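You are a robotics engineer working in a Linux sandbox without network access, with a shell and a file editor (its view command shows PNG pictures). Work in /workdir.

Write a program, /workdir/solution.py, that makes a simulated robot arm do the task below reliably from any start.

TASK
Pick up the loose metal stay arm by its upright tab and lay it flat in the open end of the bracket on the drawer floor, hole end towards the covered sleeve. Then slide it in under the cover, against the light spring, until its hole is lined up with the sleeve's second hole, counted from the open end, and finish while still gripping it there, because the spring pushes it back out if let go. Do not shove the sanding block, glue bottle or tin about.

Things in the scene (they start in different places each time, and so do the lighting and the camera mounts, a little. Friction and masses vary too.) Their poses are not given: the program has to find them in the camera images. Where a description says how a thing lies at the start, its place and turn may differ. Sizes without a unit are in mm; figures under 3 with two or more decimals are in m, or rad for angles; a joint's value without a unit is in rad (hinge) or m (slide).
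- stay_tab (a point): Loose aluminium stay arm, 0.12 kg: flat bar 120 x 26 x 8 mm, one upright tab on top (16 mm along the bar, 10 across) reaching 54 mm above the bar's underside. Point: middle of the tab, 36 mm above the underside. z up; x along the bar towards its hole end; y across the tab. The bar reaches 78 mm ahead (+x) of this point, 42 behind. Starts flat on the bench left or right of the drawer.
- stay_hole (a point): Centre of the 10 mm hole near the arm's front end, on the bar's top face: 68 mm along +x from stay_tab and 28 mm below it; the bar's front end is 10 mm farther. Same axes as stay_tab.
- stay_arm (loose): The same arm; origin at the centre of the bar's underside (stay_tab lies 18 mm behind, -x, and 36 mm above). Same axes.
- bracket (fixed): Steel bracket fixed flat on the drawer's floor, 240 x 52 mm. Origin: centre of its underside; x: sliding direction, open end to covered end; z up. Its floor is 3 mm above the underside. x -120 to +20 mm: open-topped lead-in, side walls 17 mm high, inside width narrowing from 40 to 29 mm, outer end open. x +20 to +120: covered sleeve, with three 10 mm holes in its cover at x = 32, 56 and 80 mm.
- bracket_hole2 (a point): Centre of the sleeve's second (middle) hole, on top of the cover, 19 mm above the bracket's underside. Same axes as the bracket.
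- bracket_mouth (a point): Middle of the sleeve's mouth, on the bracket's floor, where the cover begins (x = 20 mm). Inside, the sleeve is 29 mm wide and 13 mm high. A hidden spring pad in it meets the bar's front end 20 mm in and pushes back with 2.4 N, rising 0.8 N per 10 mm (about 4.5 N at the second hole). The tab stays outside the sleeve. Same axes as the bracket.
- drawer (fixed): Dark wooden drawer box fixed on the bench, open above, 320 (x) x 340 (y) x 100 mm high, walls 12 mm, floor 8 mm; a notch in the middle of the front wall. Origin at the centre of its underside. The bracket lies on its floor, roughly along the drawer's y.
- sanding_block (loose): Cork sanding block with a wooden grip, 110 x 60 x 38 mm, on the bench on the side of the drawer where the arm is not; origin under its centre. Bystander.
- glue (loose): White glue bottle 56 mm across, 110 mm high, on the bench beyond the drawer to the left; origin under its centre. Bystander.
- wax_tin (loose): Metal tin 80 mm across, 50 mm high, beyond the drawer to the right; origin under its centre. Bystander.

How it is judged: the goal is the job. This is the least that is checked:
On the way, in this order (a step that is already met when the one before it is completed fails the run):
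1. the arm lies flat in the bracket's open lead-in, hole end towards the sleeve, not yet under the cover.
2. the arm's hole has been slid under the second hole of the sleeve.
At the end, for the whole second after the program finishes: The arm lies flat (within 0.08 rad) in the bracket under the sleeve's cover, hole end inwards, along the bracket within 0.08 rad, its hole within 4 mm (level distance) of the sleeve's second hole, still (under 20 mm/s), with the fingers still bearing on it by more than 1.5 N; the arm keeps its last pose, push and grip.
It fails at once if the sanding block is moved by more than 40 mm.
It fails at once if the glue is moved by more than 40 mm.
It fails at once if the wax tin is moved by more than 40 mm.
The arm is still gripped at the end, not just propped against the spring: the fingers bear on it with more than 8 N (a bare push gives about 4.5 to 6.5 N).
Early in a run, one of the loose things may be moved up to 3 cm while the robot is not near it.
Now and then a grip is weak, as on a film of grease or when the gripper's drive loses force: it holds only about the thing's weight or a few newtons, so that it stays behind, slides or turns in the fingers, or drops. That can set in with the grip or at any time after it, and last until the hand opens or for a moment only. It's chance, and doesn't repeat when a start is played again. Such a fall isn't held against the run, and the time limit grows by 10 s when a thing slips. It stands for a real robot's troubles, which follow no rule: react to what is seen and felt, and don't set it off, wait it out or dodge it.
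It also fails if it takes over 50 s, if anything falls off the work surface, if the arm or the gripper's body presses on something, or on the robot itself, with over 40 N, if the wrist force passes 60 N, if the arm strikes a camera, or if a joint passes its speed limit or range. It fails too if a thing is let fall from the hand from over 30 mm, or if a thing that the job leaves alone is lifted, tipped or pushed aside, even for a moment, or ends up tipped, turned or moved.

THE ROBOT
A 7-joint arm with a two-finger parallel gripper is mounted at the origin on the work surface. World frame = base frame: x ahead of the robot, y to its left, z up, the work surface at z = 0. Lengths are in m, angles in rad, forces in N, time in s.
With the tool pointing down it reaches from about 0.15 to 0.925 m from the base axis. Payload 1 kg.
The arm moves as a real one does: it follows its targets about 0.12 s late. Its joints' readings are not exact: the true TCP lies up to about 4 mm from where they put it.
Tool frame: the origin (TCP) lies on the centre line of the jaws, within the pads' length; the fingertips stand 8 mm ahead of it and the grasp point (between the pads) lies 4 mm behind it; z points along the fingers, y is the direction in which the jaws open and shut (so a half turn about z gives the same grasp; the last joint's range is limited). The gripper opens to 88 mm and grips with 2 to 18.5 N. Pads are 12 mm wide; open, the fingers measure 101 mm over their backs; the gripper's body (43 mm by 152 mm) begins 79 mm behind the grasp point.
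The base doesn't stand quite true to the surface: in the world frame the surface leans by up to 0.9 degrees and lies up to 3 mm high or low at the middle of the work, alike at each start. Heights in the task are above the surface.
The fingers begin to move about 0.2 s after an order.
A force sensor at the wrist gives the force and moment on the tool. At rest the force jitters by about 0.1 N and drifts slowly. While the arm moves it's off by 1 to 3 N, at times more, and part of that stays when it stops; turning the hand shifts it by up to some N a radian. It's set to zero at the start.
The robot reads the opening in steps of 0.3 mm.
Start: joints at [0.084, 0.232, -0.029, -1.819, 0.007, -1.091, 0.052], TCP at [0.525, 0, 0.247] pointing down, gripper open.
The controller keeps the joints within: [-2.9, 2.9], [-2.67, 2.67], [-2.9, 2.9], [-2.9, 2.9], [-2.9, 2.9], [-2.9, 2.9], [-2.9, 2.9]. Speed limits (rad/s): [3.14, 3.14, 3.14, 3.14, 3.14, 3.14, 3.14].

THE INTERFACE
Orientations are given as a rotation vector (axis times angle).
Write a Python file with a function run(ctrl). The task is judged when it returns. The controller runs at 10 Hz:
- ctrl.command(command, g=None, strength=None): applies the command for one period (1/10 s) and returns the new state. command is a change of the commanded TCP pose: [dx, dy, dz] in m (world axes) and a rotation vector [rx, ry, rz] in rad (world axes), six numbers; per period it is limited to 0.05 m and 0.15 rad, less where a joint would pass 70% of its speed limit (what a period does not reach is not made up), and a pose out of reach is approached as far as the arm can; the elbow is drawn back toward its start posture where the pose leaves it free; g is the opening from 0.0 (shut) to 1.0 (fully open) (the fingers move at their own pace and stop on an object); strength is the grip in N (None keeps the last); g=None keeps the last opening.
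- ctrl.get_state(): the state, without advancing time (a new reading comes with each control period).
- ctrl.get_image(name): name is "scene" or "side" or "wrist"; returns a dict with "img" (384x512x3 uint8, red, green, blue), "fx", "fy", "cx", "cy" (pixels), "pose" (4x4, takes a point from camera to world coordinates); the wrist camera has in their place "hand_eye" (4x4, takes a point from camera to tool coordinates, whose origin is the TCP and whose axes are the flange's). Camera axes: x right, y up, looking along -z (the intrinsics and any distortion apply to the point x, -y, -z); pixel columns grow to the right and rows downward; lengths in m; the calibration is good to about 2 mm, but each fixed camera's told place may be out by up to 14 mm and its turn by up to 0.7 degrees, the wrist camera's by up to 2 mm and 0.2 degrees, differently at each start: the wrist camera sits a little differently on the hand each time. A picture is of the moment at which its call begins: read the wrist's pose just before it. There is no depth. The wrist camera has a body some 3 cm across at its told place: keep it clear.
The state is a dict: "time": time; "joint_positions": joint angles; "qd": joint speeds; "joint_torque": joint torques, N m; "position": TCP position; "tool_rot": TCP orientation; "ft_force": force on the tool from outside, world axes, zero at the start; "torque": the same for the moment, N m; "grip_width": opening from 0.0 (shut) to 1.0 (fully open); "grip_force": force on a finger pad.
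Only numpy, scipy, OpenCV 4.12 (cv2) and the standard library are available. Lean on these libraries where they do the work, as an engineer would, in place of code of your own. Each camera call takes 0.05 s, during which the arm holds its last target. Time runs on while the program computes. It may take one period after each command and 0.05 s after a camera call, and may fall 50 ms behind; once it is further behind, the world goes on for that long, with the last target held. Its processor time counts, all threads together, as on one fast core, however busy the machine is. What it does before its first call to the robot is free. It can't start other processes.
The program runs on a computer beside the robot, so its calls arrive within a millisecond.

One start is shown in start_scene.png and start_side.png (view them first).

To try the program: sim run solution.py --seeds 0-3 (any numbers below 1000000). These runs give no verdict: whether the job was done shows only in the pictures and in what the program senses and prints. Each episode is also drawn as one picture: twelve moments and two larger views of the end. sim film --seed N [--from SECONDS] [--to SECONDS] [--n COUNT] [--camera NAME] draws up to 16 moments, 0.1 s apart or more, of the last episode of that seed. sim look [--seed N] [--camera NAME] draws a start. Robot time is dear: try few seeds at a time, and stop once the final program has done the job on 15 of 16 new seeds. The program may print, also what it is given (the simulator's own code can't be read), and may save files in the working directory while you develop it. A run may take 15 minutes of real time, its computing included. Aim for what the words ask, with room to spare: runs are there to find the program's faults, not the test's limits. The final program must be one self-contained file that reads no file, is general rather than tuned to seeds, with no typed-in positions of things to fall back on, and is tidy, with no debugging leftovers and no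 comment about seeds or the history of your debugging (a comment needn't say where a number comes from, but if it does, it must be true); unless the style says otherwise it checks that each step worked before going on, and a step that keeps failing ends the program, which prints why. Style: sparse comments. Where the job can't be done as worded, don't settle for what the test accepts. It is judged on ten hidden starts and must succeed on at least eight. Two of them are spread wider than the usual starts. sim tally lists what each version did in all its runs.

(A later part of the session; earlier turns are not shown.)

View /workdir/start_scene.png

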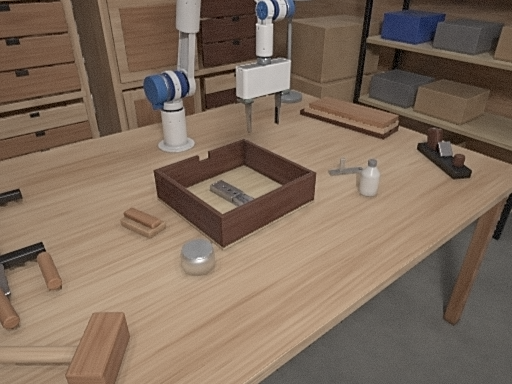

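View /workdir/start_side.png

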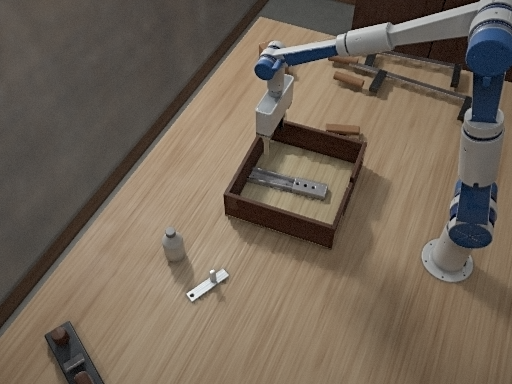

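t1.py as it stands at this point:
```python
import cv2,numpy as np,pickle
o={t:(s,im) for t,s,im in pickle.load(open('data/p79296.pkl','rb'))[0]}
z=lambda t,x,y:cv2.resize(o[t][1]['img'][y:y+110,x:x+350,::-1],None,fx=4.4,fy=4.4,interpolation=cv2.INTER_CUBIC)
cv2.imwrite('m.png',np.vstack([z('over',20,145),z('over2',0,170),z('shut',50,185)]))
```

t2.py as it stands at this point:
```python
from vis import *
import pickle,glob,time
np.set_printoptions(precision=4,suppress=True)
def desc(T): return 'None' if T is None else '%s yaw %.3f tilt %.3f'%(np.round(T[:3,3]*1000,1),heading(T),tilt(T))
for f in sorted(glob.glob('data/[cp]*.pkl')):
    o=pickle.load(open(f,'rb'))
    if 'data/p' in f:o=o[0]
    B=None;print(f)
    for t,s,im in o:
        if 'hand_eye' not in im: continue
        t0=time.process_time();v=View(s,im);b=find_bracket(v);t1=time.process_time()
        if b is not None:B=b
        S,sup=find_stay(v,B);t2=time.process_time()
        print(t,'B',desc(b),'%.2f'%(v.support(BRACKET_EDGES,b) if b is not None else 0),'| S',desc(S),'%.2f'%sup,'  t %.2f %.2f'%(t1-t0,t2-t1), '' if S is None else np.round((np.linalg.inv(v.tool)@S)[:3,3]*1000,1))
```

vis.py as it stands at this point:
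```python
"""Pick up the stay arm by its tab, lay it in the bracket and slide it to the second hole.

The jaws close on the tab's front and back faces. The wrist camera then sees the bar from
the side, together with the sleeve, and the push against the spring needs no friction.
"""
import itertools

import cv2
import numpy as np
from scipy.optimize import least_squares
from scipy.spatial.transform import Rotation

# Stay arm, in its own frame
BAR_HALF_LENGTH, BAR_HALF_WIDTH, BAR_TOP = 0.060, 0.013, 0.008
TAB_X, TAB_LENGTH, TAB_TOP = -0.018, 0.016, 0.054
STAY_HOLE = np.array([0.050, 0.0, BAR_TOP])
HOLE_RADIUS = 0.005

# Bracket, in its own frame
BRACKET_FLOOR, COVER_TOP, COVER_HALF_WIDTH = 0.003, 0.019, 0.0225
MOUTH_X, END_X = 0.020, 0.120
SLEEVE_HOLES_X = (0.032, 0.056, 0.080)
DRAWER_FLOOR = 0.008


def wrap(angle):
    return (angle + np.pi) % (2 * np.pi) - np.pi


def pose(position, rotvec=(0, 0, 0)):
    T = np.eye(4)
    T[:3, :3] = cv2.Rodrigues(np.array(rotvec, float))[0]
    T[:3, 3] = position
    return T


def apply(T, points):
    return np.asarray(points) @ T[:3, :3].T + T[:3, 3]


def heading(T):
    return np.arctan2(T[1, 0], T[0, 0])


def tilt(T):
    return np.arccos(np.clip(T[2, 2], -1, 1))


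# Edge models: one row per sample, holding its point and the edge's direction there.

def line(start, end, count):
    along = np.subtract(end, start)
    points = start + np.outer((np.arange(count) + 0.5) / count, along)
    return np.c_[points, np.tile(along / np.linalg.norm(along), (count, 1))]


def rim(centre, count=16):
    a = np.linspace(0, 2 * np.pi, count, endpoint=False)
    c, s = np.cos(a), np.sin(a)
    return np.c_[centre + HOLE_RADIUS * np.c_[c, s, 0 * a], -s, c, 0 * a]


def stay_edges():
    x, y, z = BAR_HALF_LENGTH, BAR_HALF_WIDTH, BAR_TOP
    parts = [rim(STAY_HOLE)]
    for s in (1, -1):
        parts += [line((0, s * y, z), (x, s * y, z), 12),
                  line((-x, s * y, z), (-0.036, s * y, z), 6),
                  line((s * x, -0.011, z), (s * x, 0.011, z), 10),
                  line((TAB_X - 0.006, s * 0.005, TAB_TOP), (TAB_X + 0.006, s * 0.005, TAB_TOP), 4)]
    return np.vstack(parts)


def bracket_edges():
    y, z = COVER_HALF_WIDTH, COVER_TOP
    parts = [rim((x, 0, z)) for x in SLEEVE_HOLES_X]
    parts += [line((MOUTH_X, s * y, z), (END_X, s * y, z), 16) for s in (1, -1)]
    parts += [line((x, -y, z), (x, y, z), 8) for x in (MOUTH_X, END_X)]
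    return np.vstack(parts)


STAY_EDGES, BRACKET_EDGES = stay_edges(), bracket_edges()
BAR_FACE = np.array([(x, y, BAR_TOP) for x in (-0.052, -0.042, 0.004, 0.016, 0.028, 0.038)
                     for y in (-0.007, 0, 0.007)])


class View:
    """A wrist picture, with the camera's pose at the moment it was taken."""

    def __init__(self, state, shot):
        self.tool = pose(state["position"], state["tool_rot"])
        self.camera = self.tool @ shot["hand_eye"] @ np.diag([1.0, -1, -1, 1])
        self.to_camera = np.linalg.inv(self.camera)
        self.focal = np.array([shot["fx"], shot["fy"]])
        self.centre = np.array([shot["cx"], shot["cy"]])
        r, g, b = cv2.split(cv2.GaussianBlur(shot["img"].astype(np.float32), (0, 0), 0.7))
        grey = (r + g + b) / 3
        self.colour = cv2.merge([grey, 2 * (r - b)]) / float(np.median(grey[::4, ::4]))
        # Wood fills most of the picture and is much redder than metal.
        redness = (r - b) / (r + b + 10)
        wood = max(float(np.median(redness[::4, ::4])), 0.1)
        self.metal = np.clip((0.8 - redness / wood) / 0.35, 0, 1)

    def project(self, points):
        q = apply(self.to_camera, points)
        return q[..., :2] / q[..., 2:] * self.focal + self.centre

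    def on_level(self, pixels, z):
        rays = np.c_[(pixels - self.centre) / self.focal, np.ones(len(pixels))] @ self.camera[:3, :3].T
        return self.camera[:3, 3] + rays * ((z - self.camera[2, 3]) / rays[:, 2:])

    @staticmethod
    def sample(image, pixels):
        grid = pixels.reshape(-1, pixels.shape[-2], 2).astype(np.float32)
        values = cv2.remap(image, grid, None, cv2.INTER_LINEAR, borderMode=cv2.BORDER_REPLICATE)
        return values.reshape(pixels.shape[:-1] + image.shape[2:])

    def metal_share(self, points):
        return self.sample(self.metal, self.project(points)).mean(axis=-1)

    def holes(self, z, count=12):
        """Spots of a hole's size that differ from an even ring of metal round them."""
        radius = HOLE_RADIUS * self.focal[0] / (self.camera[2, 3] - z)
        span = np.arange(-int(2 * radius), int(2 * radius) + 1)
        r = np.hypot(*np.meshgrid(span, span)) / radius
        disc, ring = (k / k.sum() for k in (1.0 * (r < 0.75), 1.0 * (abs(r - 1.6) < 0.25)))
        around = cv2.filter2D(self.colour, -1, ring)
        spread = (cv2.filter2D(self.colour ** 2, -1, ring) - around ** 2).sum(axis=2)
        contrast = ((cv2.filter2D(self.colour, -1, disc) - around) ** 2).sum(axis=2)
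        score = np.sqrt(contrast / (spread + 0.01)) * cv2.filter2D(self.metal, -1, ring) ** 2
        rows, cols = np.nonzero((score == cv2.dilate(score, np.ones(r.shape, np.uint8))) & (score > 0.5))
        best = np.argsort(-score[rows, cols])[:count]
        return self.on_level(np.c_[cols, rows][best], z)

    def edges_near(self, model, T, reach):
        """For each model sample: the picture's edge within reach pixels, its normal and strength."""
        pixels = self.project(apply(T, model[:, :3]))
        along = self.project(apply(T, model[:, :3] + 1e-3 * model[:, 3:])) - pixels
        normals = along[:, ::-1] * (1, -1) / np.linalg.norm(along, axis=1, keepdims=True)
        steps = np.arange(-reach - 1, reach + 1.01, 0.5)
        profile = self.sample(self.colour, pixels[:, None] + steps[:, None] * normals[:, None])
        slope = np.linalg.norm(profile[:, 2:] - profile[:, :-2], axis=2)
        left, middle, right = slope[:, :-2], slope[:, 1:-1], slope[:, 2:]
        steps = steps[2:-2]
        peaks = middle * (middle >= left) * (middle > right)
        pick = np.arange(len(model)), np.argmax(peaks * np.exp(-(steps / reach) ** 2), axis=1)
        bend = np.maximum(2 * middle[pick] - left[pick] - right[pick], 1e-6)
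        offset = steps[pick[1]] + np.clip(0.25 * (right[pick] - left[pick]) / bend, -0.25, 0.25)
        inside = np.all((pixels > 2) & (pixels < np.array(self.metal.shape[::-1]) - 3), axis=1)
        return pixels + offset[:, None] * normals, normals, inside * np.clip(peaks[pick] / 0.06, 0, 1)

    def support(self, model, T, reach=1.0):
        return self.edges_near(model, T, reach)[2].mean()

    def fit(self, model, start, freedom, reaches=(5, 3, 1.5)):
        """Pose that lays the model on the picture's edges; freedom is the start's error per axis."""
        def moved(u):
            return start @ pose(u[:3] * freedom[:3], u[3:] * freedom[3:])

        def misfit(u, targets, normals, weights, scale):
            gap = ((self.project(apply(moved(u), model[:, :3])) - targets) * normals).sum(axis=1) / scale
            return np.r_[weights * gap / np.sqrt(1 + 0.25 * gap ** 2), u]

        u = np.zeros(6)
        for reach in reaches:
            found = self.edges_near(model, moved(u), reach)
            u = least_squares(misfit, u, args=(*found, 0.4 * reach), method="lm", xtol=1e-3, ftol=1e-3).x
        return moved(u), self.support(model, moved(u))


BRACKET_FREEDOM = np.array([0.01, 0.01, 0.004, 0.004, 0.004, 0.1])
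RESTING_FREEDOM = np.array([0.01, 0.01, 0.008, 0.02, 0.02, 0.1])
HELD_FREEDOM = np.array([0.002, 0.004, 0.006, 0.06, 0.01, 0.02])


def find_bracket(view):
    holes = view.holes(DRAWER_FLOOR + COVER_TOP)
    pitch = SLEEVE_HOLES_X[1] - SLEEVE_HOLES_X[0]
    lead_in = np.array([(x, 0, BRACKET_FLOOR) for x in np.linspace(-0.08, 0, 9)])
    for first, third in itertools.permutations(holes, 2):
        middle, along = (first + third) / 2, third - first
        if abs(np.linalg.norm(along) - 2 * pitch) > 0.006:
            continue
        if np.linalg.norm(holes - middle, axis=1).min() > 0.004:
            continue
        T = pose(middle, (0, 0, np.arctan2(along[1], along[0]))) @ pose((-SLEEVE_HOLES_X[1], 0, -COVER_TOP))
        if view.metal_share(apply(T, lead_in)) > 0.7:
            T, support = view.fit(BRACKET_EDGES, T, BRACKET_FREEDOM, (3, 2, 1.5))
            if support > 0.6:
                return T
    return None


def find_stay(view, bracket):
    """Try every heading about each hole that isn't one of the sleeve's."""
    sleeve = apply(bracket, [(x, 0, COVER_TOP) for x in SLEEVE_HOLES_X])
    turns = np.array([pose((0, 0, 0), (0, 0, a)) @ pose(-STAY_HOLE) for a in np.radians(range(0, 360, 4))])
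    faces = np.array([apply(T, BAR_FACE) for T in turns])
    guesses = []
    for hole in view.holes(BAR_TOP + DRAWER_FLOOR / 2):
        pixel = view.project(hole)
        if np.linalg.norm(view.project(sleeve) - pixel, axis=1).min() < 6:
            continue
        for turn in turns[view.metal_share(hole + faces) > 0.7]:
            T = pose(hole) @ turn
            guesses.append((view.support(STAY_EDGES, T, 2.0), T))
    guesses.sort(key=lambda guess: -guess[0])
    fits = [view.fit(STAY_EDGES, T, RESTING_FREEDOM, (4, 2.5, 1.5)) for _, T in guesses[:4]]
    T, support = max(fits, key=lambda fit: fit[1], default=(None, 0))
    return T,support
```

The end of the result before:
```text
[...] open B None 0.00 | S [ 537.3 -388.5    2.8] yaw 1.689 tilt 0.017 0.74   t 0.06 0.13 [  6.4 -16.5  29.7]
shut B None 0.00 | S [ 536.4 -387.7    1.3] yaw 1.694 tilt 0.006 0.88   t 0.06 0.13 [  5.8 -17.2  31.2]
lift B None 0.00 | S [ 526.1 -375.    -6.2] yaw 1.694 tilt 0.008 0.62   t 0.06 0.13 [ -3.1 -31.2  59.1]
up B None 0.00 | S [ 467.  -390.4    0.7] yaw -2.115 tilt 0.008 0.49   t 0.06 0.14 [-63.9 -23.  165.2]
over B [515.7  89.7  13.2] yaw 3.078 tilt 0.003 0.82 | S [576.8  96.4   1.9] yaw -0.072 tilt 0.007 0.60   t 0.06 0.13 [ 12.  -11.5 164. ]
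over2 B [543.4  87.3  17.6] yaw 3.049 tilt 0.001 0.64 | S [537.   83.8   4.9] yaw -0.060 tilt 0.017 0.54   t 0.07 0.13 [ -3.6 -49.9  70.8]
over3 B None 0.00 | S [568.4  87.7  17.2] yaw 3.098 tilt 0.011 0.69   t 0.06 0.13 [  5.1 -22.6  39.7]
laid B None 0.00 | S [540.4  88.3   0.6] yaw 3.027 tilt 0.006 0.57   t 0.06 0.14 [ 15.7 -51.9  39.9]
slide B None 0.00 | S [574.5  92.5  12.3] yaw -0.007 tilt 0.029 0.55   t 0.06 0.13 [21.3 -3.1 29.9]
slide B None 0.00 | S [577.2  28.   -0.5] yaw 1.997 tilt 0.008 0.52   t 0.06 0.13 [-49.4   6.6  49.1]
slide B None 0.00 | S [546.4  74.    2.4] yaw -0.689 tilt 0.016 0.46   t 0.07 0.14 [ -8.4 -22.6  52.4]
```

```bash
cd /workdir; cat > t3.py <<'E'
from vis import *
import pickle
np.set_printoptions(precision=2,suppress=True,linewidth=200)
o={t:(s,im) for t,s,im in pickle.load(open('data/p79296.pkl','rb'))[0]}
V={t:View(*o[t]) for t in o}
B=find_bracket(V['high']); S,_=find_stay(V['low'],B)
def res(v,M,T,groups):
    tg,n,w=v.edges_near(M,T,2.5); g=((tg-v.project(apply(T,M[:,:3])))*n).sum(1); k=0
    for name,c in groups: print('   ',name,g[k:k+c]); k+=c
def draw(t,items,x,y):
    im=cv2.resize(o[t][1]['img'][y:y+110,x:x+350,::-1],None,fx=4,fy=4,interpolation=cv2.INTER_CUBIC)
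    for M,T in items:
        for p in V[t].project(apply(T,M[:,:3])): cv2.circle(im,tuple(np.round((p-(x,y)+.5)*4-.5).astype(int)),2,(0,255,0),-1)
    return im
S,sup=V['shut'].fit(STAY_EDGES,S,RESTING_FREEDOM); H=np.linalg.inv(V['shut'].tool)@S
ims=[]
for t in ('shut','lift','up','over','over2','over3'):
    s,sup=V[t].fit(STAY_EDGES,V[t].tool@H,HELD_FREEDOM); h=np.linalg.inv(V[t].tool)@s
    print(t,h[:3,3]*1000,Rotation.from_matrix((np.linalg.inv(H)@h)[:3,:3]).as_rotvec()*1000,sup,tilt(s))
    it=[(STAY_EDGES,s)]
    if t=='up':res(V[t],STAY_EDGES,s,[('rim',16)]+[('f',12),('r',6),('end',10),('tab',4)]*2)
    if 'over' in t:
        b,sup=V[t].fit(BRACKET_EDGES,B,BRACKET_FREEDOM);print('  B',b[:3,3]*1000,heading(b),sup);it.append((BRACKET_EDGES,b))
        res(V[t],BRACKET_EDGES,b,[('rim',16)]*3+[('side',16)]*2+[('end',8)]*2)
    if t in('up','over','over2'): ims.append(draw(t,it,10,170 if t!='over' else 150))
cv2.imwrite('m.png',np.vstack(ims))
E
OMP_NUM_THREADS=1 python3 t3.py
```

View /workdir/m.png

```text
shut [  5.79 -17.19  31.21] [ 0.37 -0.59 -0.46] 0.875 0.005950618953034748
lift [  5.7  -17.31  31.34] [-0.36  1.13  1.86] 0.8625 0.004149123047819193
up [  6.21 -17.09  30.28] [-0.43 -5.53 -0.89] 0.95 0.007909394704932429
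    rim [-1.18 -0.84 -0.93 -0.22 -0.13 -0.03 -0.78 -0.29 -0.65 -2.49 -0.61 -0.72 -1.98  0.75 -1.83 -1.08]
    f [-0.28 -0.29 -0.23 -0.31 -0.1  -0.35  0.27 -0.02  0.14  0.15  0.08 -0.01]
    r [ 0.31  0.3   0.39  0.2  -0.01  0.04]
    end [ 0.52 -0.13  0.52  0.07 -0.48  0.01 -0.26  0.15 -0.4   0.83]
    tab [-0.34 -0.4  -0.51 -0.61]
    f [ 0.28  0.38  0.22  0.1  -0.11 -0.14 -0.18 -0.11 -0.13 -0.13 -0.25 -0.22]
    r [-0.12 -0.15 -0.85 -0.11 -0.13 -0.05]
    end [ 0.26  0.08  0.12  0.01 -0.31 -0.04  0.02 -0.04 -0.32  0.24]
    tab [1.36 0.71 0.47 0.54]
over [  5.89 -17.32  30.93] [-1.52 -7.14 -3.06] 0.9875 0.009480643142784073
  B [515.97  89.76  13.68] 3.078564939626317 0.8190613
    rim [-0.3  -0.2  -0.49 -0.84 -1.35 -1.17 -0.48 -0.48 -0.25  0.09  0.12  0.11  0.3   0.03 -0.11 -0.16]
    rim [-0.24 -0.02 -0.02 -0.04 -0.48 -0.85 -0.5  -0.22 -0.25 -0.15 -0.11 -0.15 -0.22 -0.17 -0.37 -0.41]
    rim [ 0.31  0.38  0.09 -0.11 -0.55 -0.9  -0.57 -0.65 -0.53 -0.19 -0.49 -0.44 -0.24 -0.3  -0.49  0.02]
    side [ 0.31 -2.75 -2.75 -2.75 -2.75 -2.75  2.38  0.41  0.35  0.22  0.15  0.15  0.1   0.16  0.12  0.01]
    side [-0.4  -0.47 -0.55 -0.54 -0.62 -0.71 -0.73 -1.33 -1.44 -1.52 -2.4  -2.21 -2.51 -0.02 -2.3  -1.9 ]
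    end [-0.35 -0.5   0.03 -0.87 -0.66 -0.81 -0.67 -0.31]
    end [ 0.15  0.06  0.16  0.15  0.14  0.02 -0.11 -0.3 ]
over2 [  5.5  -17.37  31.52] [ 0.24 -7.34 -2.85] 0.9125 0.011178693166587978
  B [517.57  89.47  15.27] 3.063169945319171 0.66202694
    rim [-0.7  -0.46 -0.37 -0.51 -1.18 -1.51 -1.35 -1.03 -0.55 -0.26  0.13 -0.13 -0.19 -0.52 -0.3  -0.86]
    rim [-0.05  0.05  0.02 -0.29 -0.86 -1.08 -1.08 -1.18 -1.03 -0.57 -0.55 -0.43 -0.28 -0.15 -0.27 -0.12]
    rim [ 0.44  0.44  0.25 -0.25 -0.95 -2.17 -2.1  -2.43 -1.76 -1.03 -0.63 -0.24 -0.14  0.24 -0.14  0.43]
    side [ 1.16  0.21  0.41  0.45  0.52  1.76  1.92  1.9   2.01  2.07  0.57  2.45  2.52  2.44 -2.75 -2.75]
    side [-0.55 -0.41 -0.51 -0.53 -0.7  -0.61 -0.17 -2.75 -1.08  1.24 -2.24 -2.24 -1.74 -1.74 -1.74 -1.74]
    end [-1.21 -0.89 -1.03 -0.99 -0.26 -0.39 -0.42 -0.52]
    end [-0.75 -1.75 -2.25 -1.25 -0.03  1.18  2.25 -0.25]
over3 [  9.73 -17.63  30.1 ] [-131.57   -4.26   18.91] 0.925 0.12470179832714424
  B [519.8   89.59  17.48] 3.050885111795719 0.5094158
    rim [-1.36 -0.49 -0.37 -0.37 -0.5  -0.56 -0.24 -0.36 -0.36  0.15  0.01 -0.16 -0.67 -1.03 -0.02 -1.52]
    rim [ 0.29  0.74  0.59 -0.11 -0.6  -1.21 -1.14 -1.44 -1.23 -0.92 -0.55 -0.52 -0.43 -0.19 -0.33  0.01]
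    rim [-1.75  0.75 -1.11 -0.86  0.04 -0.76 -1.    2.25  1.03 -0.39 -0.62 -0.44 -1.15 -1.72 -0.48  0.25]
    side [ 0.36  0.49  0.58  0.89  1.03  1.1   1.39 -0.35 -2.25 -2.25 -2.25 -2.25 -2.25 -2.25 -2.25 -2.25]
    side [-0.95 -0.67 -0.42 -0.25 -0.19  0.32  0.63  0.88  1.17  1.2   1.63  1.69  2.01  2.18  2.23 -2.45]
    end [-2.65  0.56 -2.    0.38 -1.23 -1.4  -0.82 -1.19]
    end [-0.75 -0.25  1.75  0.75  2.75 -2.25  0.75 -1.75]
```

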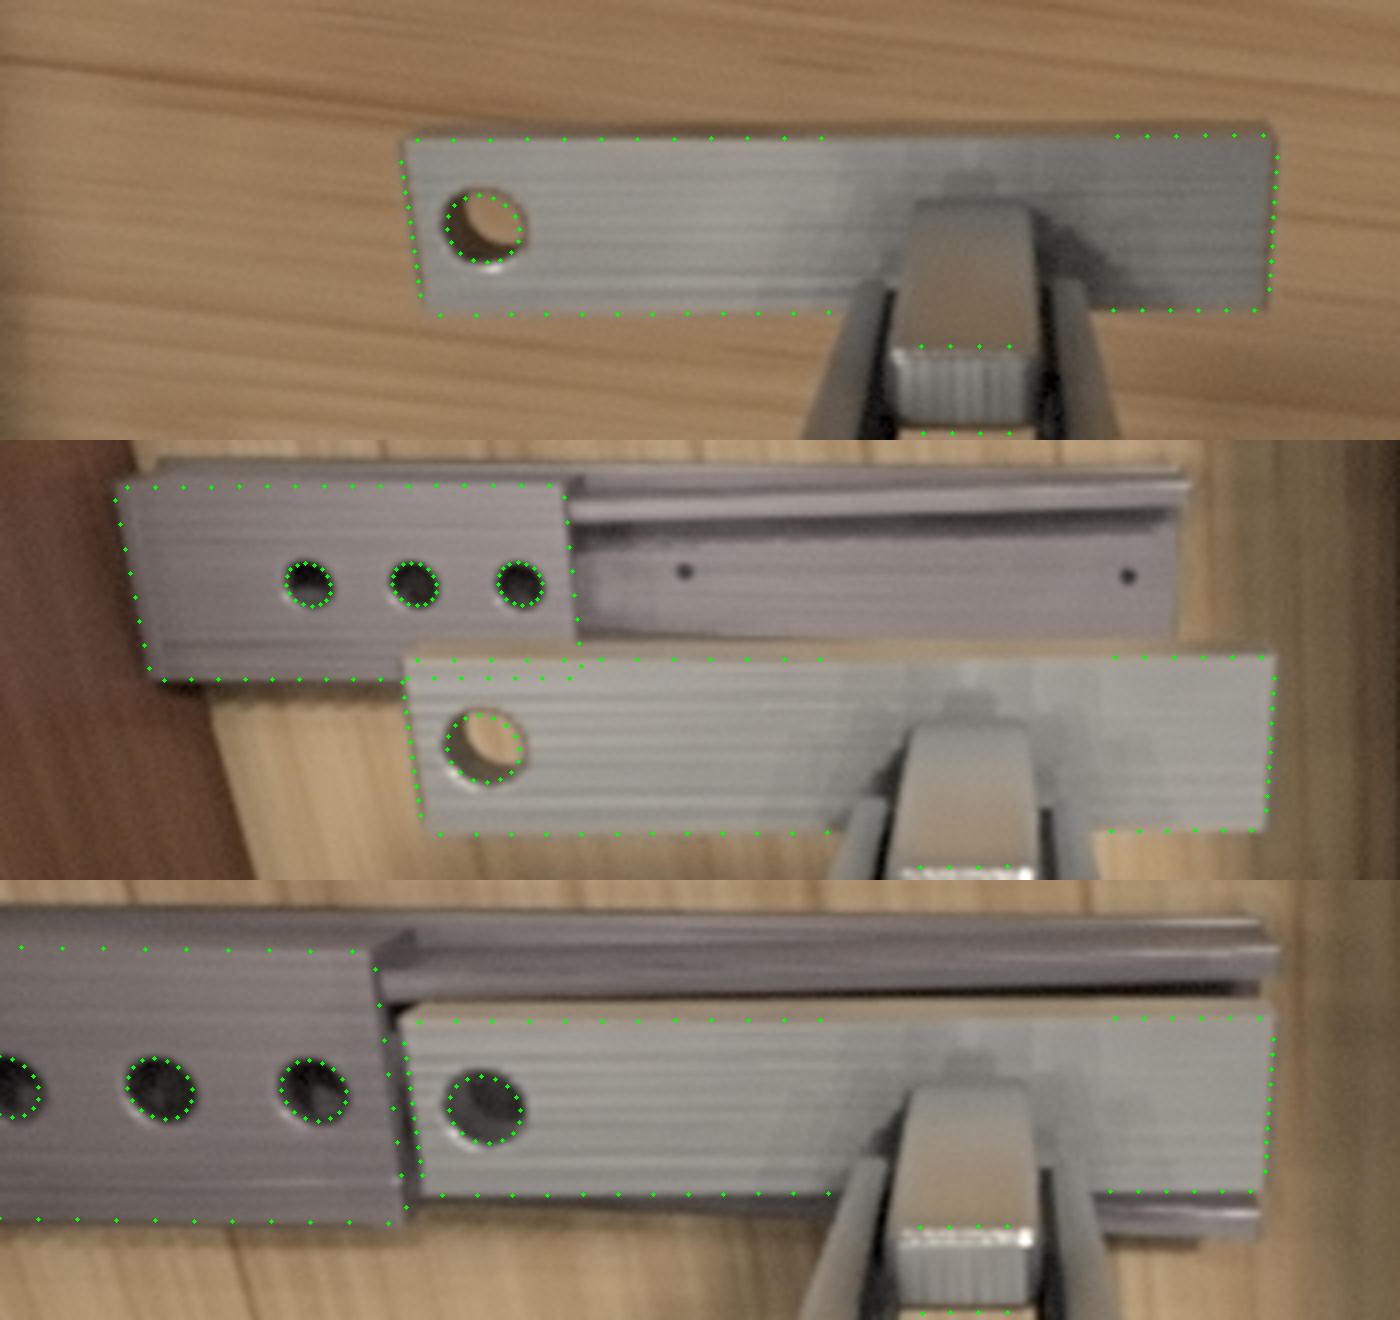

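```bash
cd /workdir; cat > t4.py <<'E'
import vis
from vis import *
import pickle,glob
np.set_printoptions(precision=2,suppress=True,linewidth=200)
for f in sorted(glob.glob('data/[cp]*.pkl')):
    o=pickle.load(open(f,'rb'))
    if 'data/p' in f:o=o[0]
    B=None
    for t,s,im in o:
        if 'hand_eye' not in im: continue
        v=View(s,im); b=find_bracket(v) if t not in('over2',) else B
        if b is None: continue
        B=b
        M=np.vstack([rim((x,0,.019),32) for x in SLEEVE_HOLES_X]); 
        out=[]
        # holes only, free radius
        for it in range(3):
            b,_=v.fit(M,b,BRACKET_FREEDOM*[1,1,3,1,1,1],(2.5,1.5))
            tg,n,w=v.edges_near(M,b,2); P=apply(np.linalg.inv(b),v.on_level(tg,b[2,3]+.019))
            r=np.median(np.linalg.norm(P[:,:2]-np.repeat([(x,0) for x in SLEEVE_HOLES_X],32,0),axis=1)); vis.HOLE_RADIUS=r
            M=np.vstack([rim((x,0,.019),32) for x in SLEEVE_HOLES_X])
        vis.HOLE_RADIUS=.005
        E=BRACKET_EDGES[48:];tg,n,w=v.edges_near(E,b,3); P=apply(np.linalg.inv(b),v.on_level(tg,b[2,3]+.019))*1000
        print(f,t,b[:3,3]*1000,'%.3f'%heading(b),'r %.2f'%(r*1000),'cam',apply(np.linalg.inv(b),v.camera[:3,3])*1000,'edges',np.array([np.median(P[:16,1]),np.median(P[16:32,1]),np.median(P[32:40,0]),np.median(P[40:,0])]))
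E
OMP_NUM_THREADS=1 python3 t4.py
```

```text
data/c0.pkl wrist [627.77 -84.75  11.2 ] -2.983 r 5.29 cam [ 18.13 -82.57 374.29] edges [ 23.48 -23.36  20.28 119.86]
data/c0.pkl wrist [627.6  -85.21  10.24] -2.983 r 5.26 cam [ 62.62 -90.21 460.15] edges [ 23.39 -23.69  19.98 119.95]
data/c0.pkl wrist [631.15 -87.91  13.96] -2.977 r 5.10 cam [139.85 173.99 407.29] edges [ 23.49 -23.67  19.71 119.75]
data/c1.pkl wrist [484.2   47.69  11.3 ] 2.983 r 4.91 cam [-119.71   34.03  373.7 ] edges [ 23.75 -23.27  20.27 120.18]
data/c1.pkl wrist [483.48  48.28   9.43] 2.987 r 4.75 cam [-75.71  42.11 460.79] edges [ 24.17 -23.31  19.8  120.38]
data/c1.pkl wrist [479.44  47.65   9.74] 2.985 r 5.03 cam [  -6.76 -229.58  411.36] edges [ 24.04 -23.14  20.43 119.92]
data/p48182.pkl start [566.04  77.48   9.76] 2.814 r 5.01 cam [-55.08  67.85 375.55] edges [ 24.51 -23.35  20.32 120.89]
data/p48182.pkl high [565.58  78.7    9.3 ] 2.814 r 4.28 cam [-107.51   51.4   600.27] edges [ 24.23 -23.92  20.69 121.05]
data/p79296.pkl start [515.14  87.76  12.07] 3.063 r 4.99 cam [-89.23  85.29 373.06] edges [ 23.75 -23.63  19.92 119.7 ]
data/p79296.pkl high [514.06  89.59  10.33] 3.058 r 4.31 cam [-144.57   82.35  599.2 ] edges [ 24.05 -23.74  20.44 120.31]
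data/p79296.pkl over [515.15  88.58  11.99] 3.069 r 5.35 cam [-78.52 -70.98 293.23] edges [ 22.86 -23.94  20.49 120.15]
data/p79296.pkl over2 [515.84  88.33  12.54] 3.065 r 5.54 cam [-77.44 -72.15 202.21] edges [ 23.64 -23.54  20.   119.21]
```

```bash
cd /workdir; python3 - <<'E'
s=open('vis.py').read()
s=s[:s.index('BRACKET_FREEDOM = ')]
s=s.replace('from scipy.spatial.transform import Rotation\n','')
s=s.replace('HOLE_RADIUS = 0.005\n','HOLE_RADIUS = 0.0053  # to the outside of the bevel\n').replace('0.019, 0.0225','0.019, 0.0235')
s=s.replace('s * 0.005, TAB_TOP','s * 0.0047, TAB_TOP')
s=s.replace('''DRAWER_FLOOR = 0.008
''','''DRAWER_FLOOR = 0.008

GRIP_HEIGHT = 0.033  # TCP above the bar's underside
GRIP_FORCE, WEAK_FORCE = 18.0, 11.0
FULL_OPENING, APPROACH_OPENING = 0.088, 0.044
CLEAR_HEIGHT = 0.17  # TCP height at which the held bar clears the drawer and the bottle
LAY_X = -0.058  # the bar's centre in the bracket when it is laid in
GOAL_X = SLEEVE_HOLES_X[1] - STAY_HOLE[0]
ATTEMPTS = 6

# How far a fit may stray from its first guess: x, y, z, roll, pitch, yaw
BRACKET_FREEDOM = np.array([0.01, 0.01, 0.004, 0.004, 0.004, 0.1])
KNOWN_BRACKET_FREEDOM = np.array([0.003, 0.003, 0.001, 0.002, 0.002, 0.01])
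RESTING_FREEDOM = np.array([0.01, 0.01, 0.008, 0.02, 0.02, 0.1])
HELD_FREEDOM = np.array([0.002, 0.004, 0.004, 0.06, 0.01, 0.02])


class Setback(Exception):
    """A step didn't work; the arm is to be put down and picked up afresh."""


class GiveUp(Exception):
    """The job can't be finished."""
''')
s=s.replace('''        inside = np.all((pixels > 2) & (pixels < np.array(self.metal.shape[::-1]) - 3), axis=1)
        return pixels + offset[:, None] * normals, normals, inside * np.clip(peaks[pick] / 0.06, 0, 1)
''','''        strength = self.in_frame(pixels) * np.clip(peaks[pick] / 0.06, 0, 1)
        return pixels + offset[:, None] * normals, normals, strength
''')
s=s.replace('''    @staticmethod
    def sample''','''    def in_frame(self, pixels):
        return np.all((pixels > 4) & (pixels < np.array(self.metal.shape[::-1]) - 5), axis=1)

    @staticmethod
    def sample''')
s+='''def find_bracket(view):
    """Look for three evenly spaced holes with the lead-in's metal in line with them."""
    holes = view.holes(DRAWER_FLOOR + COVER_TOP)
    span = SLEEVE_HOLES_X[2] - SLEEVE_HOLES_X[0]
    lead_in = np.array([(x, 0, BRACKET_FLOOR) for x in np.linspace(-0.08, 0, 9)])
    for first, third in itertools.permutations(holes, 2):
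        middle, along = (first + third) / 2, third - first
        if abs(np.linalg.norm(along) - span) > 0.006 or np.linalg.norm(holes - middle, axis=1).min() > 0.004:
            continue
        T = pose(middle, (0, 0, np.arctan2(along[1], along[0]))) @ pose((-SLEEVE_HOLES_X[1], 0, -COVER_TOP))
        if view.metal_share(apply(T, lead_in)) > 0.7:
            T, support = view.fit(BRACKET_EDGES, T, BRACKET_FREEDOM, (3, 2, 1.5))
            if support > 0.65:
                return T
    return None


def find_stay(view, bracket):
    """Try every heading about each hole that isn't one of the sleeve's."""
    sleeve = view.project(apply(bracket, [(x, 0, COVER_TOP) for x in SLEEVE_HOLES_X]))
    turns = np.array([pose((0, 0, 0), (0, 0, a)) @ pose(-STAY_HOLE) for a in np.radians(range(0, 360, 4))])
    faces = np.array([apply(T, BAR_FACE) for T in turns])
    guesses = []
    for hole in view.holes(BAR_TOP + DRAWER_FLOOR / 2):
        if np.linalg.norm(sleeve - view.project(hole), axis=1).min() < 6:
            continue
        for turn in turns[view.metal_share(hole + faces) > 0.7]:
            T = pose(hole) @ turn
            guesses.append((view.support(STAY_EDGES, T, 2.0), T))
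    guesses.sort(key=lambda guess: -guess[0])
    fits = [view.fit(STAY_EDGES, T, RESTING_FREEDOM, (4, 2.5, 1.5)) for _, T in guesses[:4]]
    T, support = max(fits, key=lambda fit: fit[1], default=(None, 0))
    return T if support > 0.78 else None


class Robot:
    """Moves the hand, always pointing down; a place is (x, y, z, yaw)."""

    def __init__(self, ctrl):
        self.ctrl = ctrl
        self.state = ctrl.get_state()
        self.target = self.place

    @property
    def place(self):
        return np.r_[self.state["position"], heading(pose((0, 0, 0), self.state["tool_rot"]))]

    @property
    def force(self):
        return np.array(self.state["ft_force"])

    @property
    def opening(self):
        return self.state["grip_width"] * FULL_OPENING

    def step(self, change=(0, 0, 0, 0), **grip):
        self.target = self.target + change
        self.state = self.ctrl.command([*change[:3], 0, 0, change[3]], **grip)

    def settle(self):
        for period in range(8):
            self.step()
            if period > 0 and np.abs(self.state["qd"]).max() < 0.015:
                break

    def move(self, goal, speed=0.28, stop=None, settle=True):
        """Go smoothly to the goal; False if stop() came true on the way."""
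        change = np.asarray(goal) - self.target
        periods = int(max(np.linalg.norm(change[:3]) / (0.1 * speed), abs(change[3]) / 0.09)) + 2
        for share in -np.diff(np.cos(np.linspace(0, np.pi, periods + 1))) / 2:
            self.step(share * change)
            if stop and stop():
                return False
        if settle:
            self.settle()
        return not (stop and stop())

    def travel(self, goal, stop=None):
        """A move through free space, making up whatever the controller cut short."""
        for _ in range(3):
            if not self.move(goal, stop=stop):
                return False
            if np.all(np.abs(self.place - goal) < (0.005, 0.005, 0.005, 0.03)):
                return True
            self.target = self.place
        raise GiveUp(f"the hand can't reach {np.round(goal, 3)}")

    def rise(self, z, **options):
        return self.move([*self.target[:2], z, self.target[3]], **options)

    def touch_down(self, lowest, speed, force):
        """Sink until something pushes back; False if nothing does."""
        free = self.force[2]
        spare_periods = 2
        while spare_periods:
            drop = min(0.1 * speed, max(self.target[2] - lowest, 0))
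            spare_periods -= drop < 1e-6
            self.step((0, 0, -drop, 0))
            if self.force[2] - free > force:
                self.step((0, 0, min(self.place[2] - self.target[2], 0.1 * speed), 0))
                return True
        return False

    def set_fingers(self, opening):
        for period in range(20):
            before = self.opening
            self.step(g=opening / FULL_OPENING, strength=GRIP_FORCE)
            if period > 3 and abs(self.opening - before) < 0.0005:
                break

    def look(self):
        self.state = self.ctrl.get_state()
        return View(self.state, self.ctrl.get_image("wrist"))


class Job:
    def __init__(self, ctrl):
        self.robot = Robot(ctrl)
        self.home = self.robot.place
        self.bracket = None
        self.stay = None  # last seen pose of the stay arm
        self.held = None  # its pose in the tool frame
        self.as_gripped = None
        self.pick_place = None
        self.laid_in = False

    def survey(self):
        """Find the bracket and the stay arm from high above."""
        robot = self.robot
        robot.step(g=APPROACH_OPENING / FULL_OPENING)
        for offset in ((0.03, 0, 0.22), (0.03, 0.25, 0.14), (0.03, -0.25, 0.14),
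                       (-0.12, -0.2, 0.14), (-0.12, 0.2, 0.14), (0.15, 0, 0.14)):
            robot.travel(self.home + (*offset, 0))
            view = robot.look()
            if self.bracket is None:
                self.bracket = find_bracket(view)
            if self.bracket is not None:
                self.stay = find_stay(view, self.bracket)
                if self.stay is not None:
                    return
        raise GiveUp(f"can't find the {'bracket' if self.bracket is None else 'stay arm'}")

    def grip_place(self, height=GRIP_HEIGHT):
        """Where the hand grips the tab, turned so as to turn least from here to the bracket."""
        robot = self.robot
        tab = apply(self.stay, (TAB_X, 0, GRIP_HEIGHT))

        def effort(side):
            at_stay, at_bracket = wrap(heading(self.stay) + side), wrap(heading(self.bracket) + side)
            near_limit = abs(at_stay - np.arctan2(tab[1], tab[0])) > 2.3 or abs(at_stay) > 2.8
            return 10 * near_limit + 1.5 * abs(at_stay - robot.target[3]) + abs(at_bracket - at_stay)

        yaw = wrap(heading(self.stay) + min((np.pi / 2, -np.pi / 2), key=effort))
        return np.array([tab[0], tab[1], tab[2] + height - GRIP_HEIGHT, yaw])

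    def pick(self):
        robot = self.robot
        if self.stay is None:
            self.survey()
        goal = self.grip_place()
        if np.linalg.norm(goal[:2] - robot.place[:2]) > 0.02 or abs(goal[3] - robot.place[3]) > 0.3:
            robot.travel([*goal[:2], 0.15, goal[3]])
            self.stay = find_stay(robot.look(), self.bracket)
            if self.stay is None:
                raise Setback("the stay arm isn't where it was seen")
            goal = self.grip_place()
            robot.move([*goal[:2], 0.15, goal[3]], settle=False)

        free = robot.force

        def bumped():
            return np.linalg.norm(robot.force - free) > 6

        if not robot.move(self.grip_place(0.075), 0.15, bumped):
            raise Setback("the hand met something above the stay arm")
        closer, support = robot.look().fit(STAY_EDGES, self.stay, RESTING_FREEDOM)
        if support > 0.7:
            self.stay = closer
        robot.move(self.grip_place(0.07), settle=False)
        self.pick_place = self.grip_place()
        if not robot.move(self.pick_place, 0.06, bumped):
            raise Setback("the fingers met something on the way to the tab")
        robot.set_fingers(0)

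        self.held = self.as_gripped = np.linalg.inv(pose(robot.state["position"], robot.state["tool_rot"])) @ self.stay
        self.held[1, 3] -= apply(self.held, (TAB_X, 0, GRIP_HEIGHT))[1]
        self.check_grip(robot.look(), 0.01)
        self.as_gripped = self.held
        robot.rise(robot.target[2] + 0.015, speed=0.06)
        self.check_grip(robot.look(), 0.003)

    def grip_lost(self):
        return abs(self.robot.opening - TAB_LENGTH) > 0.004

    def grip_failing(self):
        return self.grip_lost() or self.robot.state["grip_force"] < WEAK_FORCE

    def check_grip(self, view, allowed_slip):
        """Measure how the stay arm sits in the fingers."""
        if self.grip_lost():
            raise Setback("the tab isn't between the fingers")
        if self.grip_failing():
            raise Setback("the grip is weak")
        guess, edges = view.tool @ self.held, STAY_EDGES
        if self.laid_in:
            edges = edges[apply(np.linalg.inv(self.bracket) @ guess, edges[:, :3])[:, 0] < MOUTH_X - 0.004]
        stay, support = view.fit(edges, guess, HELD_FREEDOM)
        held = np.linalg.inv(view.tool) @ stay
        slip = np.linalg.norm(held[:3, 3] - self.as_gripped[:3, 3])
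        if support < 0.55 or slip > allowed_slip or tilt(stay) > 0.08:
            raise Setback("the stay arm has slipped in the fingers")
        self.stay, self.held = stay, held

    def check_bracket(self, view, freedom=KNOWN_BRACKET_FREEDOM):
        edges = BRACKET_EDGES[view.in_frame(view.project(apply(self.bracket, BRACKET_EDGES[:, :3])))]
        bracket, support = view.fit(edges, self.bracket, freedom, (7, 4, 2, 1.5))
        if support < 0.45:
            raise Setback("the sleeve can't be made out")
        self.bracket = bracket

    def place_for(self, x, y=0.0, lift=0.0):
        """The hand's place that puts the held bar's centre there in the bracket's frame."""
        yaw = wrap(heading(self.bracket) - heading(pose((0, 0, 0), (np.pi, 0, 0)) @ self.held))
        hand = pose((0, 0, 0), (0, 0, yaw)) @ pose((0, 0, 0), (np.pi, 0, 0))
        return np.r_[apply(self.bracket, (x, y, BRACKET_FLOOR + lift)) - apply(hand, self.held[:3, 3]), yaw]

    def in_bracket(self):
        """Look at both parts; the stay arm's pose in the bracket's frame."""
        view = self.robot.look()
        self.check_bracket(view)
        self.check_grip(view, 0.009)
        return np.linalg.inv(self.bracket) @ self.stay

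    def near_bracket(self):
        x, y, _ = apply(np.linalg.inv(self.bracket), self.robot.place[:3])
        return abs(x) < 0.11 and abs(y) < 0.09

    def carry(self):
        robot = self.robot
        if not self.near_bracket():
            robot.rise(CLEAR_HEIGHT, speed=0.2, stop=self.grip_failing)
            self.check_grip(robot.look(), 0.003)
            goal = self.place_for(LAY_X)
            goal[2] = CLEAR_HEIGHT
            robot.travel(goal, self.grip_lost)
            view = robot.look()
            self.check_grip(view, 0.009)
            self.check_bracket(view, BRACKET_FREEDOM)
        else:
            robot.rise(self.place_for(LAY_X, lift=0.045)[2])
        robot.move(self.place_for(LAY_X, lift=0.045), 0.2, self.grip_lost)
        view = robot.look()
        self.check_grip(view, 0.009)
        self.check_bracket(view, BRACKET_FREEDOM)

    def lay(self):
        robot = self.robot
        for _ in range(3):
            robot.move(self.place_for(LAY_X, lift=0.021), 0.1)
            for _ in range(4):
                bar = self.in_bracket()
                if abs(apply(bar, STAY_HOLE)[1]) < 0.0007 and abs(heading(bar)) < 0.012:
                    break
                robot.move(robot.target + self.place_for(LAY_X, lift=0.021) - robot.place)
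            floor = self.place_for(LAY_X)[2]
            if not robot.touch_down(floor + 0.005, 0.03, 2.5):
                robot.touch_down(floor - 0.004, 0.012, 2.0)
            robot.settle()
            bar = self.in_bracket()
            if abs(bar[2, 3] - BRACKET_FLOOR) < 0.004 and tilt(bar) < 0.06:
                self.laid_in = True
                return
        raise Setback("the bar won't lie flat in the lead-in")

    def shift_to(self, x, speed, stop=None):
        """Slide the laid bar along the bracket's centre line, keeping its height."""
        robot = self.robot
        goal = self.place_for(x)
        bar = np.linalg.inv(self.bracket) @ self.stay
        change = self.bracket[:3, :3] @ (x - bar[0, 3], -bar[1, 3], 0)
        return robot.move(robot.target + (*change[:2], 0, goal[3] - robot.place[3]), speed, stop)

    def slide(self):
        robot = self.robot
        free = robot.force

        def stuck():
            return self.grip_failing() or np.linalg.norm(robot.force - free) > 14

        for x in (-0.028, *[GOAL_X] * 6):
            if not self.shift_to(x, 0.04, stuck):
                raise Setback("the grip gave way" if self.grip_failing() else "the bar jammed")
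            bar = self.in_bracket()
            miss = apply(bar, STAY_HOLE)[:2] - (SLEEVE_HOLES_X[1], 0)
            if abs(miss[0]) < 0.0008 and abs(miss[1]) < 0.0025 and abs(heading(bar)) < 0.05:
                return miss
        raise Setback("the holes won't line up")

    def put_down(self):
        """Let go only where the stay arm rests and the spring is slack, then look for it."""
        robot = self.robot
        robot.settle()
        if self.held is not None and robot.opening > 0.006:
            if self.laid_in:
                free = robot.force
                back = self.place_for(LAY_X)
                robot.move([*back[:2], *robot.target[2:]], 0.06, lambda: np.linalg.norm(robot.force - free) > 25)
            else:
                spot = self.pick_place
                if np.linalg.norm(robot.place[:2] - spot[:2]) > 0.02 or self.near_bracket():
                    side = np.sign(apply(np.linalg.inv(self.bracket), spot[:3])[1]) or 1
                    spot = self.place_for(-0.01, 0.07 * side, -BRACKET_FLOOR)
                    robot.rise(max(robot.target[2], spot[2] + 0.05), settle=False)
                    robot.move([*spot[:2], robot.target[2], spot[3]], settle=False)
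                robot.rise(min(robot.target[2], spot[2] + 0.028), speed=0.2)
                robot.touch_down(spot[2] - 0.001, 0.03, 3.5)
        robot.set_fingers(APPROACH_OPENING)
        self.held, self.laid_in = None, False
        robot.rise(max(robot.place[2], CLEAR_HEIGHT))
        self.stay = find_stay(robot.look(), self.bracket)

    def run(self):
        for attempt in range(1, ATTEMPTS + 1):
            try:
                self.pick()
                self.carry()
                self.lay()
                miss = self.slide()
                print(f"Done: the holes are {1000 * np.linalg.norm(miss):.1f} mm apart, "
                      f"grip {self.robot.state['grip_force']:.0f} N")
                return
            except Setback as setback:
                print(f"Attempt {attempt} at {self.robot.state['time']:.1f} s: {setback}")
                self.put_down()
        raise GiveUp(f"{ATTEMPTS} attempts failed")


def run(ctrl):
    try:
        Job(ctrl).run()
    except GiveUp as reason:
        print(f"Stopped: {reason}")
'''
open('solution.py','w').write(s)
E
cat > harness.txt <<'E'

import pickle, sys
_run=run
FAULT=@FAULT@
class Spy:
    def __init__(s,c): s.c=c; s.out=[]; s.log=[]; s.t0=None; s.g=None; s.mem={}
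    def get_state(s): return s.c.get_state()
    def get_image(s,n):
        st=s.c.get_state(); im=s.c.get_image(n); s.out.append((sys._getframe(2).f_code.co_name,st,im)); return im
    def command(s,c,g=None,strength=None):
        if FAULT: g,strength=FAULT(s,s.c.get_state(),g,strength)
        st=s.c.command(c,g=g,strength=strength); s.log.append((st,list(c))); return st
def _d(T): return '%s yaw %.3f tilt %.3f'%(np.round(T[:3,3]*1000,1),heading(T),tilt(T))
_fit=View.fit
_sup=[]
def _f(self,*a,**k):
    r=_fit(self,*a,**k); _sup.append(round(float(r[1]),2)); return r
View.fit=_f
_cg=Job.check_grip
def _c(self,view,a):
    try: _cg(self,view,a)
    finally:
        st=self.robot.state
        if @VERBOSE@: print('%.1f %s'%(st['time'],sys._getframe(1).f_code.co_name),'held',np.round(self.held[:3,3]*1000,1),'B',_d(self.bracket),'rel',_d(np.linalg.inv(self.bracket)@self.stay),'F',np.round(st['ft_force'],1),'w %.1f g %.1f'%(st['grip_width']*88,st['grip_force']),_sup[-4:]); _sup.clear()
Job.check_grip=_c
def run(ctrl):
    s=Spy(ctrl); name='data/@TAG@_%d.pkl'%int(ctrl.get_image('scene')['pose'][0,3]*1e6%1e5); print(name)
    try: _run(s)
    finally: pickle.dump((s.out,s.log),open(name,'wb'))
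E
cat > dev.sh <<'E'
#!/bin/bash
# dev.sh tag seeds verbose [fault-file]
F=None; X=""
if [ -n "$4" ]; then F=fault; X="$4"; fi
cat solution.py $X <(sed "s/@TAG@/$1/; s/@VERBOSE@/$3/; s/@FAULT@/$F/" harness.txt) > dev.py
sim run dev.py --seeds $2
E
chmod +x dev.sh; ./dev.sh a 2-3 1
```

```text
seed 2: ran (32.56 s, 0.26 s of it while the program computed)
  peaks (forces smoothed over 0.04 s; joint_speed as a share of its limit): {'wrist_N': 14.87, 'joint_speed': 0.26}
  printed:
    data/a_88622.pkl
    7.8 pick held [ -0.6 -17.3  33.9] B [565.7  77.9  12. ] yaw 2.816 tilt 0.001 rel [ 16.3 517.9 -12. ] yaw -1.214 tilt 0.010 F [-0.8  0.5  2.2] w 16.0 g 18.0 [0.96, 0.57, 0.96, 0.99]
    8.5 pick held [ -0.8 -17.   34.5] B [565.7  77.9  12. ] yaw 2.816 tilt 0.001 rel [ 16.5 518.2   2.7] yaw -1.216 tilt 0.008 F [ 0.3 -0.2 -1.7] w 16.0 g 18.0 [0.99]
    9.6 carry held [ -1.  -17.1  34.8] B [565.7  77.9  12. ] yaw 2.816 tilt 0.001 rel [ 16.6 518.  123.9] yaw -1.216 tilt 0.006 F [ 0.1 -0.2 -1.3] w 16.0 g 18.0 [1.0]
    12.6 carry held [ -0.7 -16.8  34. ] B [565.7  77.9  12. ] yaw 2.816 tilt 0.001 rel [-58.6  -0.3 124.8] yaw -0.004 tilt 0.012 F [-0.   0.1 -1.6] w 16.0 g 18.0 [0.94]
    13.9 carry held [  0.8 -17.7  35.6] B [567.8  77.9  10.5] yaw 2.817 tilt 0.003 rel [-57.4  -1.6  47. ] yaw -0.000 tilt 0.008 F [ 0.1  0.3 -1.7] w 16.0 g 18.0 [0.93, 0.78]
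    15.2 in_bracket held [  1.8 -18.1  33.6] B [566.9  77.2   9.1] yaw 2.814 tilt 0.004 rel [-57.6  -0.8  26.4] yaw -0.002 tilt 0.005 F [-0.1  0.4 -1.6] w 16.0 g 18.0 [0.93, 0.95, 0.81]
    16.2 in_bracket held [  1.4 -18.5  33.3] B [567.1  77.3   9.3] yaw 2.817 tilt 0.004 rel [-57.9   0.4  24.4] yaw -0.008 tilt 0.012 F [0.4 0.9 1.1] w 16.0 g 18.0 [0.93, 0.75]
    17.1 in_bracket held [  2.2 -18.2  34.1] B [566.3  76.9   8.5] yaw 2.812 tilt 0.004 rel [-59.8  -0.9  13.1] yaw 0.011 tilt 0.057 F [-0.4  0.1  4.9] w 15.6 g 18.0 [0.96, 0.59]
    17.6 in_bracket held [  2.2 -18.2  34.1] B [566.8  77.1   9. ] yaw 2.814 tilt 0.004 rel [-59.5  -0.5  12.6] yaw 0.009 tilt 0.057 F [-0.1  0.5 -1.5] w 15.6 g 18.0 [0.89, 0.75]
    Attempt 1 at 17.6 s: the stay arm has slipped in the fingers
    24.5 pick held [ -1.7 -16.4  33.9] B [566.8  77.1   9. ] yaw 2.814 tilt 0.004 rel [-14.7  71.6   1.1] yaw 0.004 tilt 0.026 F [0.2 0.7 0.4] w 16.0 g 18.0 [0.63, 0.79, 0.99, 0.93]
    25.2 pick held [ -1.9 -16.3  34.2] B [566.8  77.1   9. ] yaw 2.814 tilt 0.004 rel [-14.7  72.6  15.5] yaw 0.000 tilt 0.025 F [-0.   0.3 -1.7] w 16.0 g 18.0 [0.89]
    26.6 carry held [ -1.9 -16.4  34.2] B [566.8  77.1   9. ] yaw 2.814 tilt 0.004 rel [-58.    0.5  48.6] yaw -0.000 tilt 0.009 F [ 0.   0.2 -1.6] w 16.0 g 18.0 [0.94]
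    27.3 in_bracket held [ -1.6 -16.4  33.7] B [566.5  77.2   8.6] yaw 2.815 tilt 0.005 rel [-58.2  -0.2  25.1] yaw -0.002 tilt 0.011 F [-0.2  0.6 -1.4] w 16.0 g 18.0 [0.91, 0.95, 0.96]
    28.8 in_bracket held [ -1.  -15.6  32.4] B [566.9  77.    9.3] yaw 2.815 tilt 0.005 rel [-58.8  -1.    5.9] yaw -0.004 tilt 0.015 F [-0.9  0.2  3.9] w 16.0 g 18.0 [0.99, 0.87]
    30.0 in_bracket held [ -0.4 -17.1  31.2] B [566.5  76.6   8.8] yaw 2.812 tilt 0.006 rel [-26.9  -1.    7.3] yaw -0.001 tilt 0.018 F [ 0.8 -0.2  4.3] w 16.0 g 18.0 [0.94, 0.92]
    31.2 in_bracket held [ -0.7 -16.8  32.1] B [566.6  76.2   9. ] yaw 2.813 tilt 0.007 rel [5.9 0.1 6. ] yaw -0.004 tilt 0.015 F [ 4.7 -0.7  0.7] w 16.0 g 18.0 [0.93, 0.85]
    Done: the holes are 0.3 mm apart, grip 18 N
seed 3: ran (21.62 s, 0.07 s of it while the program computed)
  peaks (forces smoothed over 0.04 s; joint_speed as a share of its limit): {'wrist_N': 7.24, 'joint_speed': 0.26}
  printed:
    data/a_90441.pkl
    7.8 pick held [ -0.4 -17.4  33.8] B [513.7  89.7   9.7] yaw 3.065 tilt 0.000 rel [-59.2 474.   -8.4] yaw -1.371 tilt 0.004 F [-0.3 -0.   1.1] w 16.0 g 18.0 [0.65, 0.66, 0.96, 0.98]
    8.4 pick held [ -0.5 -17.3  33.9] B [513.7  89.7   9.7] yaw 3.065 tilt 0.000 rel [-59.  474.1   6.4] yaw -1.372 tilt 0.004 F [ 0.  -0.3 -1.4] w 16.0 g 18.0 [0.93]
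    9.6 carry held [  0.  -17.2  32.8] B [513.7  89.7   9.7] yaw 3.065 tilt 0.000 rel [-59.6 474.  128.1] yaw -1.373 tilt 0.008 F [-0.1 -0.1 -1.4] w 16.0 g 18.0 [0.98]
    12.3 carry held [ -0.2 -17.4  33.3] B [513.7  89.7   9.7] yaw 3.065 tilt 0.000 rel [-58.1   0.3 127.7] yaw -0.001 tilt 0.006 F [-0.3 -0.1 -1.6] w 16.0 g 18.0 [0.98]
    13.7 carry held [ -0.7 -17.3  34.4] B [514.6  88.5  11.2] yaw 3.063 tilt 0.002 rel [-58.5   0.5  47.7] yaw -0.001 tilt 0.006 F [-0.3 -0.1 -1.6] w 16.0 g 18.0 [0.99, 0.96]
    14.9 in_bracket held [ -0.6 -17.4  34.2] B [514.5  87.9  10.3] yaw 3.067 tilt 0.003 rel [-57.9   0.2  24.4] yaw -0.005 tilt 0.006 F [-0.6 -0.1 -1.5] w 16.0 g 18.0 [0.96, 0.98, 0.98]
    16.9 in_bracket held [ -0.7 -17.2  34.4] B [514.7  88.   10.6] yaw 3.065 tilt 0.003 rel [-59.    0.4   3.3] yaw -0.002 tilt 0.002 F [-1.5 -0.1  5.7] w 16.0 g 18.0 [0.84, 0.96]
    18.0 in_bracket held [ -1.2 -17.2  35.2] B [515.2  87.6  11.2] yaw 3.065 tilt 0.002 rel [-30.4  -0.1   1.7] yaw 0.008 tilt 0.010 F [ 1.2 -0.2  5.8] w 16.0 g 18.0 [0.98, 0.96]
    19.4 in_bracket held [ -1.8 -17.2  34.7] B [515.3  87.3  11.5] yaw 3.063 tilt 0.001 rel [7.3 0.6 1.7] yaw 0.011 tilt 0.014 F [ 5.1 -1.2  4.3] w 16.0 g 18.0 [0.94, 0.97]
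    19.8 in_bracket held [ -1.6 -17.3  34. ] B [515.4  87.3  11.7] yaw 3.062 tilt 0.001 rel [8.1 0.4 2.3] yaw 0.005 tilt 0.016 F [ 4.7 -1.6  2.8] w 16.0 g 18.0 [0.91, 0.97]
    20.3 in_bracket held [ -1.3 -17.4  33.3] B [515.3  87.3  11.5] yaw 3.064 tilt 0.001 rel [6.7 0.1 3.2] yaw -0.001 tilt 0.018 F [ 2.2 -2.2  6.3] w 16.0 g 18.0 [0.9, 1.0]
    Done: the holes are 0.7 mm apart, grip 18 N
seed 2 drawn, picture: /workdir/pics/film_6_2.png
seed 3 drawn, picture: /workdir/pics/film_6_3.png
2 run
```

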